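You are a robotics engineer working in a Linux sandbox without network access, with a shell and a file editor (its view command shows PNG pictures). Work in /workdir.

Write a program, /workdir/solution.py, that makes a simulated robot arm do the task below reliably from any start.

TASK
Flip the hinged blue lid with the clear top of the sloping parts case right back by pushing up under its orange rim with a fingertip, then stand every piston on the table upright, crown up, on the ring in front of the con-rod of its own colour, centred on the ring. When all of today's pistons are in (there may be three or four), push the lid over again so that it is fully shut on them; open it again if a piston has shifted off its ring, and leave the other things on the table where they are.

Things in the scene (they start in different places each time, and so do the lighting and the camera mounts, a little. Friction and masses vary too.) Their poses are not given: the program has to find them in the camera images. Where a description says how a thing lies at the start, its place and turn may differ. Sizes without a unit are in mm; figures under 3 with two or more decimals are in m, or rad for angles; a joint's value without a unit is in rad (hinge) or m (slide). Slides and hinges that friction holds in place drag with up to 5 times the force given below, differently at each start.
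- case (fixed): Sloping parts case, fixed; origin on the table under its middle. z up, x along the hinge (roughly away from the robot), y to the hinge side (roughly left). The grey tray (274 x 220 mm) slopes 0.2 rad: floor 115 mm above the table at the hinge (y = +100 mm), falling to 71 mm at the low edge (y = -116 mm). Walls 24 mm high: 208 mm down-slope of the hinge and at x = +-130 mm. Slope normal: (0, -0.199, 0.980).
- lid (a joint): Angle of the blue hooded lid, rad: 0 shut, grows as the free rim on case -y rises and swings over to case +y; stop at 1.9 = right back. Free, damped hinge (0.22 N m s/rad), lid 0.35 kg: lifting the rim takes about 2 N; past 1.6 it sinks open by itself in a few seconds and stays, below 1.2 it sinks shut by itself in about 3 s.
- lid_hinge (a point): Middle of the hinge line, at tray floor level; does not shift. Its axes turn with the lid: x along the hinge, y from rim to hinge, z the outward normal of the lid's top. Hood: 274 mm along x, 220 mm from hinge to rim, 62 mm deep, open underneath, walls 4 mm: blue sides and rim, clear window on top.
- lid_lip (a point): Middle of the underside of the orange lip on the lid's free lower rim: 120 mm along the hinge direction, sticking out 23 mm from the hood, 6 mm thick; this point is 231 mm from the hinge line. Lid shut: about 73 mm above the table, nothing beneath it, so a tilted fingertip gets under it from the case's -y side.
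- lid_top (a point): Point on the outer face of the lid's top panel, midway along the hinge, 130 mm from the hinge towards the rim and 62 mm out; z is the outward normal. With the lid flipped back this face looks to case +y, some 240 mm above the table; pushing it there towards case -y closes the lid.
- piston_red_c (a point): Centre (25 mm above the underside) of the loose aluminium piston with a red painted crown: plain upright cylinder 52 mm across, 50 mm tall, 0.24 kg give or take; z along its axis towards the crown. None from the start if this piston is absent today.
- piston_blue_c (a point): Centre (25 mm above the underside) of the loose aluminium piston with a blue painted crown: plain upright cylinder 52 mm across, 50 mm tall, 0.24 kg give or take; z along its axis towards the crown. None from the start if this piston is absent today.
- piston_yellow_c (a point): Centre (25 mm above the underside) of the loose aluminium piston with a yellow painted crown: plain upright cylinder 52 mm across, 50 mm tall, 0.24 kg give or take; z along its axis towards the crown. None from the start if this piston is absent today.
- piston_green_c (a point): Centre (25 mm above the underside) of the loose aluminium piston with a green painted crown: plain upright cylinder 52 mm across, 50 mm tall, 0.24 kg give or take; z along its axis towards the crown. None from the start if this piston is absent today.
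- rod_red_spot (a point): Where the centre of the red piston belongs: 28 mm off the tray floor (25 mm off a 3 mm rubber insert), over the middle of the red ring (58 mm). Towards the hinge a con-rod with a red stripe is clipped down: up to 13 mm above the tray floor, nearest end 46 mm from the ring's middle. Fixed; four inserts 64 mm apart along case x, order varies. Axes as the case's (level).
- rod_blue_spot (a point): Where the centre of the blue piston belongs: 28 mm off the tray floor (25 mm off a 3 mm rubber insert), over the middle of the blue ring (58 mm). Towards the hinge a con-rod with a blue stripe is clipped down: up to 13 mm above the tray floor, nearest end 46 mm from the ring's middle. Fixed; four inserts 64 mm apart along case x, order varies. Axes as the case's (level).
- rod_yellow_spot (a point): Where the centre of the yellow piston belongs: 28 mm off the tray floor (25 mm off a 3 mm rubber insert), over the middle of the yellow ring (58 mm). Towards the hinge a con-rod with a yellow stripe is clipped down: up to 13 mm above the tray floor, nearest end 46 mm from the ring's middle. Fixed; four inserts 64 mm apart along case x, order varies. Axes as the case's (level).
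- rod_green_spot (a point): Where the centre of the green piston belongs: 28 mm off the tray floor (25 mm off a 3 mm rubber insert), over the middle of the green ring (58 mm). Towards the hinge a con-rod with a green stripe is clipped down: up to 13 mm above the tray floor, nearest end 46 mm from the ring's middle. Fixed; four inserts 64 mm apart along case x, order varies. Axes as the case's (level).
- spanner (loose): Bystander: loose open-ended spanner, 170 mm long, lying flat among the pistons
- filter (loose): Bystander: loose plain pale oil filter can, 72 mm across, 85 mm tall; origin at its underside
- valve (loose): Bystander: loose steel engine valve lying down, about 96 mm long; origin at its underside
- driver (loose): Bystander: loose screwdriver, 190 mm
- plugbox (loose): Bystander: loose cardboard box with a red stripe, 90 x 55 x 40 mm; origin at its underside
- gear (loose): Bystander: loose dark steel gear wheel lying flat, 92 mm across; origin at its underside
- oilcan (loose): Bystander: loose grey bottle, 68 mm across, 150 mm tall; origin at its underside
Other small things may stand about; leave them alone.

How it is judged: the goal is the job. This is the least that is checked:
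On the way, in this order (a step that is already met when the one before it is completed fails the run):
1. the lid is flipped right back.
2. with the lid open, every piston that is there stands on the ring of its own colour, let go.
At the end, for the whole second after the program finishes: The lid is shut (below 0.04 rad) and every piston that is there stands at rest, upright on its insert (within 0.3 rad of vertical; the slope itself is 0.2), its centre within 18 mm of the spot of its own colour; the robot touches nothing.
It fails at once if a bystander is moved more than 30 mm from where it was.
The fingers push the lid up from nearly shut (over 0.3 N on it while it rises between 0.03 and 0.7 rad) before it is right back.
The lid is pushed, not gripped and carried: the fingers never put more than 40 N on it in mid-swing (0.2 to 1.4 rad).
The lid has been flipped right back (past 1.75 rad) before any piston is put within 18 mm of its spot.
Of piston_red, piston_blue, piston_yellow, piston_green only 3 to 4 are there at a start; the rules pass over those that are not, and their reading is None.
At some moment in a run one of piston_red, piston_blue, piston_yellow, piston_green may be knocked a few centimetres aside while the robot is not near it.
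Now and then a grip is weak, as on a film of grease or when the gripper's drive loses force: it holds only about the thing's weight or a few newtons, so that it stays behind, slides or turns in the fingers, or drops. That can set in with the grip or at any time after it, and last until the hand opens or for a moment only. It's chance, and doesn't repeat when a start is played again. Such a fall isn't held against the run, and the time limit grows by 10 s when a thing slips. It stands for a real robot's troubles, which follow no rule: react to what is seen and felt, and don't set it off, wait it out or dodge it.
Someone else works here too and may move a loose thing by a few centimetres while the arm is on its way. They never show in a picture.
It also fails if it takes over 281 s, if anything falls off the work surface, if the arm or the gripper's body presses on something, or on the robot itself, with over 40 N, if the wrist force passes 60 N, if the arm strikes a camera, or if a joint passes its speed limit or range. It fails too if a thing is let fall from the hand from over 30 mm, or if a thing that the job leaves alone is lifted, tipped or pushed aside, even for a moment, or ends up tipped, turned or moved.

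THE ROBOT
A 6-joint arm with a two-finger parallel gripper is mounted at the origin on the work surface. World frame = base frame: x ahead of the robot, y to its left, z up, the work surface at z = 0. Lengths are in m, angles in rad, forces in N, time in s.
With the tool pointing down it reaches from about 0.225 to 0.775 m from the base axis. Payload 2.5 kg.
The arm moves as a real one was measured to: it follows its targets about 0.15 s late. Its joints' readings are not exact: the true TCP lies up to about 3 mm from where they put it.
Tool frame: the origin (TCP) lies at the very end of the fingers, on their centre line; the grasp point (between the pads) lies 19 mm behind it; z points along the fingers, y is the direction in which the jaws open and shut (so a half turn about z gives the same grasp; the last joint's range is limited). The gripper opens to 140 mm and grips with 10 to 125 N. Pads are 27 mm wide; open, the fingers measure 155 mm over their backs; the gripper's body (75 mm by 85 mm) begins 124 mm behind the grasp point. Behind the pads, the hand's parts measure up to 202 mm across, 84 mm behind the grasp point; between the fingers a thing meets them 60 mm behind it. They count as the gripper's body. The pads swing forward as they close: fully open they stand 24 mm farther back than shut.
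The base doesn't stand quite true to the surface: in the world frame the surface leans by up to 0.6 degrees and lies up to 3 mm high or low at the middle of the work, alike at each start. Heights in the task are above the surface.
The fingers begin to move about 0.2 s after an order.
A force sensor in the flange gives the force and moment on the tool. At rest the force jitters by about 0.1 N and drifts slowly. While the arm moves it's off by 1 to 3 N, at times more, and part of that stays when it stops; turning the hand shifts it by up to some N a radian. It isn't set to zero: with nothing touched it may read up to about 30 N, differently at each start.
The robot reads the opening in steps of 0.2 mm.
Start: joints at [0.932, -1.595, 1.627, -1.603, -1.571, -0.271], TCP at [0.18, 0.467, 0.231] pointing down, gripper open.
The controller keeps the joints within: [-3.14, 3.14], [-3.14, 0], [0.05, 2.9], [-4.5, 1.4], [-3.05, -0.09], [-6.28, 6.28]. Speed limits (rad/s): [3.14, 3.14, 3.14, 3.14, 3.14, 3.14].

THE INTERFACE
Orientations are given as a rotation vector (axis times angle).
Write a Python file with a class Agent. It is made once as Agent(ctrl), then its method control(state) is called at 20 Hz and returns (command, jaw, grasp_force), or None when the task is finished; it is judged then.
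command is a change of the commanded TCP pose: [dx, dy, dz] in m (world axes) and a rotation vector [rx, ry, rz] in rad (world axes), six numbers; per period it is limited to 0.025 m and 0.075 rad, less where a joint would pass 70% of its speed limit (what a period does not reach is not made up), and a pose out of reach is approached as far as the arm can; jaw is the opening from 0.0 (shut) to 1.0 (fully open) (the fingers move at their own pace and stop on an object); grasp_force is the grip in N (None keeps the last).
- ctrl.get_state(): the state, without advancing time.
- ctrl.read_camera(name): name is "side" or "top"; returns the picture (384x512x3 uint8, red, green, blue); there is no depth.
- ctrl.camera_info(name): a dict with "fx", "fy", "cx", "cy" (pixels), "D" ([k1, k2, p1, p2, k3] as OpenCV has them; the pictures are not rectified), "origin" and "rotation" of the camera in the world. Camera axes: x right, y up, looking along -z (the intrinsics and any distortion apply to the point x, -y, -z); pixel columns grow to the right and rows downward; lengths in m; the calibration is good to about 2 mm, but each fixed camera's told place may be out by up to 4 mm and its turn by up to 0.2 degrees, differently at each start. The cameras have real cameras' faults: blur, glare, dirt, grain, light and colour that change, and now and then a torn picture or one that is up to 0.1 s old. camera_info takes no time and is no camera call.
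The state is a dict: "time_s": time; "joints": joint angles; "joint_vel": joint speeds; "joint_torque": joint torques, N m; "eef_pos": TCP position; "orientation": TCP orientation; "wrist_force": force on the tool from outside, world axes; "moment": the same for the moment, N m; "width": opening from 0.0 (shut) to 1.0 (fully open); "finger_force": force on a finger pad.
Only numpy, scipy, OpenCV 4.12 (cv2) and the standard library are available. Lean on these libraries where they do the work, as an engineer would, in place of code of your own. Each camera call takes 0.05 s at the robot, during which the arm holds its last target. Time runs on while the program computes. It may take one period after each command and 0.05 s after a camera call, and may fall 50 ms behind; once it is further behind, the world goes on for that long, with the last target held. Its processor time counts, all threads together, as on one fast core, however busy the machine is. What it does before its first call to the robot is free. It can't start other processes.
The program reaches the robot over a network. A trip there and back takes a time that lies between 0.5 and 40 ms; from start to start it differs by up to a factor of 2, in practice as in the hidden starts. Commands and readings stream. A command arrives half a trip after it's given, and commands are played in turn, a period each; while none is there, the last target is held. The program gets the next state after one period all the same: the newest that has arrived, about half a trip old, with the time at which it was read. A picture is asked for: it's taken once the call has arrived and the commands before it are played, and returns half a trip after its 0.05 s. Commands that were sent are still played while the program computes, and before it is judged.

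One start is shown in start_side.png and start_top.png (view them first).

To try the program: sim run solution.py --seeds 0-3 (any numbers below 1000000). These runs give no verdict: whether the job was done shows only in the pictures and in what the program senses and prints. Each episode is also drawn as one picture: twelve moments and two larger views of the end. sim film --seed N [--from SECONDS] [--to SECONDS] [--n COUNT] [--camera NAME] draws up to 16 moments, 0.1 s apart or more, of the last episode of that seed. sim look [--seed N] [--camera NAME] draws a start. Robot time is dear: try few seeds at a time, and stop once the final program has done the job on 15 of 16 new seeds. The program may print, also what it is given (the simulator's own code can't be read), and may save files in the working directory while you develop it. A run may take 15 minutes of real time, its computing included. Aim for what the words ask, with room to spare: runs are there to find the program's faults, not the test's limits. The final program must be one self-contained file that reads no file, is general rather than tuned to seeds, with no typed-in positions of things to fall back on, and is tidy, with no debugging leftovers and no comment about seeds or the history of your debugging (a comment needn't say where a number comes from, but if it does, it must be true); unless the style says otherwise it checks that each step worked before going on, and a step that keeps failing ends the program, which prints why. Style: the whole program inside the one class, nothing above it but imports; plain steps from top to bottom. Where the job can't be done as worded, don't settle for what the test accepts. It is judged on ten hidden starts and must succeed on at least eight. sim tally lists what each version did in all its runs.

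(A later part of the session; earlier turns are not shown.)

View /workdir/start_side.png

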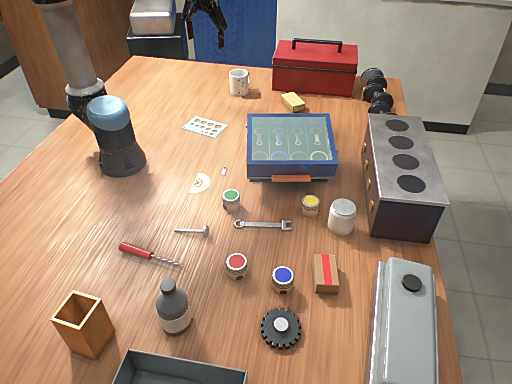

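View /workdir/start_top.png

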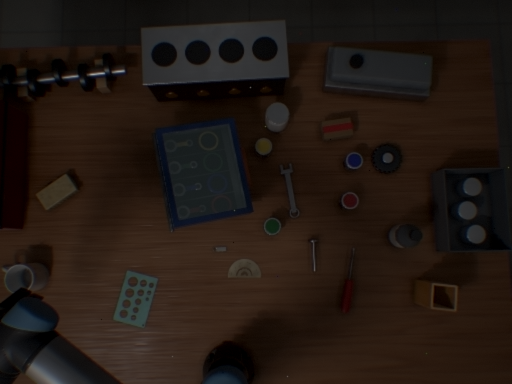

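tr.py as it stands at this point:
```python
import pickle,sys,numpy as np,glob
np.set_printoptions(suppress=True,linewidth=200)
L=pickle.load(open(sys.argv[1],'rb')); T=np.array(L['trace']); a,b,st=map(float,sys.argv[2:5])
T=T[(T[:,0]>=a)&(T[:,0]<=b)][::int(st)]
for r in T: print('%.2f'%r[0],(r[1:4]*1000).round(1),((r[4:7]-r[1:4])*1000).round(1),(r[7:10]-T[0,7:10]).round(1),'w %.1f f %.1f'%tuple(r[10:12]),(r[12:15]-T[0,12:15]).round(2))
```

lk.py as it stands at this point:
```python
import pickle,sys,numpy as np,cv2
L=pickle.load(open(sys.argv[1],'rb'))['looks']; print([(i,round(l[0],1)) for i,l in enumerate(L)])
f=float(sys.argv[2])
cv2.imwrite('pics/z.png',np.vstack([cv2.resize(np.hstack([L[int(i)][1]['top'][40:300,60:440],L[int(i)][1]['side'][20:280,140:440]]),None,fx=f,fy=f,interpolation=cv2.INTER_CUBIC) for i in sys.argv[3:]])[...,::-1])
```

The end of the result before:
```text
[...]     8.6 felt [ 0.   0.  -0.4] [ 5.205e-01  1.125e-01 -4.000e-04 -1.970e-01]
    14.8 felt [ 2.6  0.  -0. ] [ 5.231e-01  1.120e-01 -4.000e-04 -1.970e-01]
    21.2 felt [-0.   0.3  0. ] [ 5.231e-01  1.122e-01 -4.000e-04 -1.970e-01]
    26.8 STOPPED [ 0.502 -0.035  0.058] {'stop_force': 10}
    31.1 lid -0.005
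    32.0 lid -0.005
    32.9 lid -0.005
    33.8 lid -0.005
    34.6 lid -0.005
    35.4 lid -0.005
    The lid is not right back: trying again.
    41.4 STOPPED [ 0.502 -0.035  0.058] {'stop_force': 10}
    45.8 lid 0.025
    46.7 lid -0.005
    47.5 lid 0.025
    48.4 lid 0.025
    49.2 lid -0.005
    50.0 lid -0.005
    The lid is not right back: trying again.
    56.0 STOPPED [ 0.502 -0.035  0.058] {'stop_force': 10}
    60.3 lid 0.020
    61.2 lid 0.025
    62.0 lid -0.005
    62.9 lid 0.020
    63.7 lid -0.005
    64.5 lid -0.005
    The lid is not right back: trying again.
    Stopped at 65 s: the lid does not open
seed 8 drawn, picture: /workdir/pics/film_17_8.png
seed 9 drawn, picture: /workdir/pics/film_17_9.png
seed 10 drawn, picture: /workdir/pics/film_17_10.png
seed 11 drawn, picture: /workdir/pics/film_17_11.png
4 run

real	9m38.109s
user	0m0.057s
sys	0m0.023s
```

```bash
cd /workdir; python3 tr.py runs/r15807_144.pkl 112.9 115.4 1; echo;python3 tr.py runs/r15807_144.pkl 125.3 127.4 2; echo; python3 tr.py runs/r15806_284.pkl 25.5 27.5 2; python3 lk.py runs/r15806_284.pkl 2 1 2; cp pics/z.png pics/z2.png; python3 lk.py runs/r15806_389.pkl 2 1 9 10
```

View /workdir/pics/z.png

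View /workdir/pics/z2.png

```text
112.92 [ 501.8 -108.7   22.2] [ 0.   0.  -4.3] [0. 0. 0.] w 74.1 f 0.0 [0. 0. 0.]
112.97 [ 501.8 -108.7   20.7] [-0.  -0.  -4.3] [ 0.1 -0.2  0.4] w 74.1 f 0.0 [-0.    0.01  0.02]
113.03 [ 501.8 -108.7   19.3] [ 0.   0.  -4.1] [ 0.1 -0.6  0.7] w 74.1 f 0.0 [ 0.   -0.01  0.02]
113.08 [ 501.8 -108.7   17.9] [ 0.   0.  -3.8] [ 0.1 -0.8  0.5] w 74.1 f 0.0 [ 0.   -0.02  0.02]
113.12 [ 501.8 -108.7   16.5] [ 0.  -0.  -3.3] [ 0.2 -0.6  0.1] w 74.1 f 0.0 [ 0.   -0.02  0.03]
113.17 [ 501.8 -108.7   15.3] [ 0.  -0.  -2.9] [-0.1 -0.5  0.5] w 74.1 f 0.0 [0.   0.01 0.03]
113.22 [ 501.8 -108.7   14.2] [ 0.  -0.  -2.3] [ 0.2 -0.2  1. ] w 74.1 f 0.0 [-0.01  0.01  0.02]
113.28 [ 501.7 -108.7   13.4] [ 0.  -0.  -1.8] [ 0.  -0.2  0.7] w 74.1 f 0.0 [0.   0.01 0.02]
113.33 [ 501.8 -108.7   12.7] [ 0.  -0.  -1.3] [-0.1 -0.2  0.5] w 74.1 f 0.0 [ 0.   -0.    0.01]
113.38 [ 501.8 -108.7   12.1] [ 0.  -0.  -0.8] [-0.1 -0.8  0.4] w 74.1 f 0.0 [ 0.   -0.01  0.03]
113.42 [ 501.8 -108.7   11.8] [ 0.  -0.  -0.4] [-0.2 -0.2  0.7] w 74.1 f 0.0 [0.01 0.01 0.02]
113.47 [ 501.8 -108.7   11.6] [ 0.  -0.  -0.2] [-0.1 -0.5  0.5] w 74.1 f 0.0 [ 0.01 -0.    0.01]
113.53 [ 501.8 -108.7   11.5] [ 0.  -0.  -0.1] [-0.4 -0.2  0.6] w 74.1 f 0.0 [0.01 0.   0.02]
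113.58 [ 501.8 -108.7   11.4] [ 0. -0. -0.] [-0.4 -0.4  0.6] w 74.1 f 0.0 [0.   0.01 0.02]
113.62 [ 501.8 -108.7   11.4] [ 0. -0. -0.] [-0.3 -0.3  0.6] w 74.1 f 0.0 [ 0.   -0.01  0.02]
113.67 [ 501.8 -108.7   11.4] [ 0. -0. -0.] [-0.3 -0.5  0.6] w 74.1 f 0.0 [ 0.   -0.01  0.03]
113.72 [ 501.8 -108.7   11.4] [ 0. -0. -0.] [-0.2 -0.6  0.5] w 74.1 f 0.0 [-0.01 -0.01  0.02]
113.78 [ 501.8 -108.7   11.4] [ 0. -0. -0.] [-0.3 -0.6  0.8] w 74.1 f 0.0 [ 0.   -0.01  0.02]
113.83 [ 501.8 -108.7   11.4] [ 0. -0. -0.] [-0.4 -0.3  0.5] w 74.1 f 0.0 [-0.   -0.    0.02]
113.88 [ 501.8 -108.7   11.4] [ 0.  0. -0.] [-0.3 -0.5  0.6] w 74.1 f 0.0 [0.   0.   0.02]
113.92 [ 501.8 -108.7   11.4] [ 0. -0.  0.] [-0.3 -0.3  0.7] w 74.1 f 0.0 [ 0.   -0.01  0.02]
113.97 [ 501.8 -108.7   11.4] [ 0.  0. -0.] [-0.4 -0.3  0.5] w 66.0 f 0.0 [-0.01 -0.01  0.02]
114.03 [ 501.8 -108.7   11.4] [ 0.  0. -0.] [-0.3 -0.2  0.4] w 53.8 f 0.0 [ 0.01 -0.01  0.03]
114.08 [ 502.2 -108.8   11.8] [-0.4  0.1 -0.4] [ 0.  -0.4  2.8] w 49.7 f 60.3 [ 0.31 -0.1   0.03]
114.12 [ 502.2 -108.8   11.8] [-0.4  0.1 -0.4] [-0.2 -0.3  5.8] w 49.7 f 60.3 [ 0.18 -0.14  0.03]
114.17 [ 502.2 -108.8   11.8] [-0.4  0.1 -0.4] [-0.2 -0.4  5.4] w 49.7 f 60.3 [ 0.18 -0.14  0.03]
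114.22 [ 502.2 -108.8   11.8] [-0.4  0.1 -0.4] [-0.2 -0.3  5.5] w 49.7 f 60.3 [ 0.19 -0.15  0.04]
114.28 [ 502.2 -108.8   11.8] [-0.4  0.1 -0.4] [ 0.2 -0.7  5.2] w 49.7 f 60.3 [ 0.15 -0.22  0.03]
114.33 [ 502.  -108.7   11.6] [-0.2  0.   0.9] [-0.1 -1.  -0.1] w 51.1 f 22.4 [-0.05 -0.19  0.02]
114.38 [ 501.8 -108.7   11.6] [ 0.  -0.   3.1] [-0.2 -0.6 -1.6] w 51.3 f 16.4 [ 0.01 -0.05  0.03]
114.42 [ 501.6 -108.6   12.1] [ 0.2 -0.1  5.8] [-0.1 -0.9 -1.8] w 51.3 f 15.6 [ 0.03 -0.07  0.02]
114.47 [ 501.6 -108.6   13.6] [ 0.2 -0.1  8.7] [ 0.1 -0.2 -1.4] w 51.3 f 15.1 [ 0.04 -0.06  0.03]
114.53 [ 501.5 -108.6   16. ] [ 0.2 -0.1 11.8] [-0.3 -0.4 -1.8] w 51.3 f 14.3 [ 0.04 -0.06  0.02]
114.58 [ 501.5 -108.6   19.4] [ 0.2 -0.1 15. ] [-0.4 -0.5 -0.9] w 51.3 f 13.3 [ 0.   -0.03  0.02]
114.62 [ 501.6 -108.6   23.9] [ 0.2 -0.1 18.1] [-0.5 -0.7 -0.9] w 51.3 f 12.0 [-0.03  0.01  0.02]
114.67 [ 501.6 -108.6   29.4] [ 0.2 -0.1 21.3] [-0.6 -0.6 -1.7] w 51.3 f 10.5 [-0.09  0.03  0.02]
114.72 [ 501.6 -108.7   36.1] [ 0.1 -0.  23.5] [-0.3  0.1 -1.4] w 51.1 f 11.2 [-0.09  0.03  0.01]
114.78 [ 501.7 -108.7   43.6] [ 0.1 -0.  24.7] [-0.4 -0.3 -1.7] w 50.4 f 14.7 [-0.05  0.03  0.02]
114.83 [ 501.9 -108.7   51.8] [-0.1  0.  25.2] [ 0.9 -0.8  0. ] w 36.8 f 0.0 [-0.01 -0.07  0.03]
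114.88 [ 502.  -108.8   60.3] [-0.2  0.1 18.3] [-1.2 -0.4  0.2] w 16.6 f 0.0 [ 0.02 -0.02  0.03]
114.92 [ 502.2 -108.9   67.8] [-0.4  0.2 13.8] [-0.4 -0.8  1.5] w 1.1 f 0.0 [ 0.   -0.04  0.03]
114.97 [ 502.2 -108.9   73.4] [-0.4  0.2 12.8] [ 0.2 -0.6  1. ] w 0.0 f 0.0 [ 0.01 -0.02  0.03]
115.03 [ 502.  -108.8   77.8] [-0.2  0.1 14.4] [ 0.3 -1.1 -0.3] w 0.0 f 0.0 [ 0.02 -0.03  0.04]
115.08 [ 501.9 -108.7   82.4] [-0.1  0.  17.4] [-0.7 -0.7 -0.3] w 0.0 f 0.0 [ 0.01 -0.02  0.02]
115.12 [ 501.8 -108.7   87.7] [ 0.  -0.  21.1] [-0.3 -0.4 -0. ] w 0.0 f 0.0 [ 0.   -0.02  0.02]
115.17 [ 501.7 -108.7   94.2] [ 0.  -0.  25.2] [-0.6 -0.9  0.1] w 0.0 f 0.0 [ 0.02 -0.03  0.05]
115.22 [ 501.8 -108.7  102. ] [ 0.  -0.  29.5] [-0.7 -0.4  0.5] w 0.0 f 0.0 [ 0.   -0.    0.02]
115.28 [ 501.8 -108.7  111.2] [-0.   0.  32.3] [-1.1  0.9 -0.9] w 0.0 f 0.0 [ 0.01 -0.02  0.02]
115.33 [ 501.9 -108.8  121.7] [-0.2  0.1 33.9] [-1.1 -0.4 -0.3] w 0.0 f 0.0 [-0.01 -0.02  0.02]
115.38 [ 502.1 -108.8  132.9] [-0.3  0.1 34.8] [-0.1 -0.3 -0.8] w 0.0 f 0.0 [ 0.   -0.03  0.02]

125.33 [ 500.7 -111.1   16.5] [ 0.   0.  -3.3] [0. 0. 0.] w 74.1 f 0.0 [0. 0. 0.]
125.43 [ 500.7 -111.1   14.2] [ 0.  -0.  -2.3] [-0.1  0.2  0.2] w 74.1 f 0.0 [ 0.02 -0.01  0.01]
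125.53 [ 500.7 -111.1   12.7] [ 0.  -0.  -1.3] [ 0.3 -0.5 -0.3] w 74.1 f 0.0 [0.02 0.01 0.02]
125.63 [ 500.7 -111.1   11.8] [ 0.  -0.  -0.4] [ 0.7 -0.4  0. ] w 74.1 f 0.0 [0.01 0.   0.03]
125.73 [ 500.7 -111.1   11.5] [ 0.  -0.  -0.1] [ 0.3 -0.3 -0.2] w 74.1 f 0.0 [ 0.01 -0.01  0.02]
125.83 [ 500.7 -111.1   11.4] [ 0. -0. -0.] [ 0.1 -0.3  0.1] w 74.1 f 0.0 [ 0.01 -0.01  0.02]
125.93 [ 500.7 -111.1   11.4] [ 0. -0. -0.] [ 0.2 -0.4 -0.1] w 74.1 f 0.0 [ 0.01 -0.01  0.02]
126.03 [ 500.7 -111.1   11.4] [ 0. -0. -0.] [ 0.2 -0.2 -0. ] w 74.1 f 0.0 [0.01 0.   0.02]
126.13 [ 500.7 -111.1   11.3] [0. 0. 0.] [-0.  -0.  -0.3] w 74.1 f 0.0 [ 0.01 -0.    0.01]
126.23 [ 500.7 -111.1   11.4] [ 0. -0. -0.] [ 0.2 -0.1 -0.6] w 53.8 f 0.0 [ 0.02 -0.01  0.01]
126.33 [ 501.  -111.3   11.7] [-0.3  0.2 -0.4] [ 0.2 -0.4  4.7] w 49.7 f 60.3 [-0.01  0.05  0.03]
126.43 [ 501.  -111.3   11.7] [-0.3  0.2 -0.4] [ 0.5 -0.7  2.3] w 49.7 f 60.2 [-0.   -0.19  0.02]
126.53 [ 500.8 -111.1   11.5] [-0.1  0.   1. ] [ 0.3 -0.6 -1. ] w 51.3 f 14.0 [-0.   -0.13  0.03]
126.63 [ 500.6 -111.    12.2] [ 0.1 -0.1  5.7] [ 0.2 -1.2 -0.9] w 51.8 f 6.8 [ 0.07 -0.05  0.05]
126.73 [ 500.5 -111.    16. ] [ 0.2 -0.1 11.7] [ 0.8 -0.9 -2.2] w 51.8 f 6.3 [ 0.06 -0.05  0.04]
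126.83 [ 500.5 -111.    23.9] [ 0.2 -0.1 18.1] [ 1.3 -0.8 -1.6] w 51.8 f 5.3 [-0.01  0.02  0.03]
126.93 [ 500.6 -111.1   36.1] [ 0.1 -0.  23.4] [ 0.8 -1.1 -1.8] w 51.5 f 4.6 [-0.09  0.07  0.02]
127.03 [ 500.8 -111.1   51.8] [-0.1  0.  25.2] [0.8 0.9 0.1] w 38.2 f 0.0 [ 0.03 -0.05  0.01]
127.13 [ 501.1 -111.3   67.8] [-0.4  0.2 13.8] [ 0.3 -0.8  1.3] w 1.4 f 0.0 [ 0.02 -0.04  0.03]
127.23 [ 500.9 -111.2   77.8] [-0.2  0.1 14.4] [ 0.6 -0.4 -0.7] w 0.0 f 0.0 [ 0.02 -0.02  0.04]
127.33 [ 500.7 -111.1   87.7] [ 0.  -0.  21.1] [ 0.9 -1.  -1.2] w 0.0 f 0.0 [ 0.04 -0.01  0.03]

25.50 [497.1 -58.7  80.6] [ 0.  -0.  -0.2] [0. 0. 0.] w -0.0 f 0.0 [0. 0. 0.]
25.60 [497.2 -58.7  80.5] [-0.   0.  -0.1] [ 0.5 -0.2  0.1] w -0.0 f 0.0 [-0.01 -0.01  0.  ]
25.70 [497.1 -58.7  80.4] [ 0.1  0.5 -0.5] [0.3 0.  0.4] w -0.0 f 0.0 [ 0.01 -0.01  0.01]
25.80 [497.3 -58.3  80. ] [ 0.2  1.4 -1.3] [ 0.8 -0.3  0.5] w -0.0 f 0.0 [ 0.   -0.02 -0.  ]
25.90 [497.4 -57.4  79.1] [ 0.4  2.4 -2.3] [ 0.4 -0.3  0.2] w 0.0 f 0.0 [ 0.01 -0.    0.01]
26.00 [497.8 -55.8  77.5] [ 0.6  3.5 -3.3] [ 0.3 -0.7  0.4] w -0.0 f 0.0 [ 0.01 -0.01  0.  ]
26.10 [498.2 -53.5  75.2] [ 0.8  3.9 -3.8] [-0.   0.5  0.2] w 0.0 f 0.0 [-0.   -0.02  0.  ]
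26.20 [498.7 -50.8  72.6] [ 0.8  4.1 -4. ] [0.3 0.  0.1] w -0.0 f 0.0 [ 0.   -0.03 -0.  ]
26.30 [499.3 -48.1  69.8] [ 0.8  4.2 -4.1] [ 0.  -0.5 -0. ] w 0.0 f 0.0 [ 0.   -0.02  0.01]
26.40 [499.9 -45.3  67.1] [ 0.8  4.2 -4.1] [ 0.3 -0.4 -0.1] w 0.0 f 0.0 [ 0.   -0.02  0.01]
26.50 [500.4 -42.5  64.3] [ 0.8  4.2 -4.1] [1.  0.7 0.3] w -0.0 f 0.0 [-0.01 -0.02 -0.01]
26.60 [501.  -39.7  61.5] [ 0.8  4.2 -4.1] [ 0.5  0.1 -0.1] w -0.0 f 0.0 [ 0.01 -0.01  0.  ]
26.70 [501.6 -36.9  58.7] [ 0.8  4.2 -4.1] [ 0.1 -0.3 -0.5] w -0.0 f 0.0 [-0.   -0.02  0.01]
26.80 [503.  -34.2  57. ] [-1.  -1.3  0.5] [-4.  -5.6 35. ] w -0.0 f 17.4 [ 6.6  -0.55  0.83]
26.90 [503.  -34.3  57.7] [-1.6 -4.2  2.8] [ 2.4  3.2 11.2] w 0.0 f 5.7 [ 3.28 -1.   -0.27]
27.00 [501.6 -37.2  59.5] [-1.6 -8.3  8. ] [ 1.   1.3 -0.7] w 0.0 f 0.0 [-0.03  0.01  0.  ]
27.10 [500.4 -42.9  64.9] [ -2.6 -13.7  13.5] [ 0.8  0.7 -1.1] w 0.0 f 0.0 [-0.01 -0.01  0.01]
27.20 [498.7 -52.   73.9] [ -3.1 -15.6  15.5] [ 1.1  0.2 -0.7] w 0.0 f 0.0 [-0.02 -0.01  0.  ]
27.30 [496.8 -62.6  84.1] [ -2.6 -12.1  12.2] [ 0.3 -0.5 -0.2] w 0.0 f 0.0 [-0.01 -0.01 -0.01]
27.40 [495.2 -70.9  92.3] [-1.6 -6.8  7. ] [ 0.5  0.1 -0.2] w 0.0 f 0.0 [ 0.   -0.01 -0.  ]
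27.50 [494.2 -75.6  97.3] [-0.6 -2.1  6.6] [ 0.8 -0.4 -0.7] w 0.0 f 0.0 [-0.05 -0.01  0.  ]
[(0, 0.0), (1, 31.1), (2, 32.0), (3, 32.9), (4, 33.8), (5, 34.6), (6, 35.4), (7, 45.8), (8, 46.7), (9, 47.5), (10, 48.4), (11, 49.2), (12, 50.0), (13, 60.3), (14, 61.2), (15, 62.0), (16, 62.9), (17, 63.7), (18, 64.5)]
[(0, 0.0), (1, 36.4), (2, 40.5), (3, 59.0), (4, 62.8), (5, 81.9), (6, 85.4), (7, 104.0), (8, 107.7), (9, 125.7), (10, 140.1), (11, 141.0), (12, 141.8), (13, 142.6), (14, 143.5), (15, 144.3), (16, 162.2), (17, 176.8), (18, 177.6), (19, 178.5), (20, 179.3), (21, 180.2), (22, 181.1), (23, 199.1), (24, 214.0), (25, 214.8), (26, 215.7), (27, 216.5), (28, 217.4), (29, 218.2)]
```

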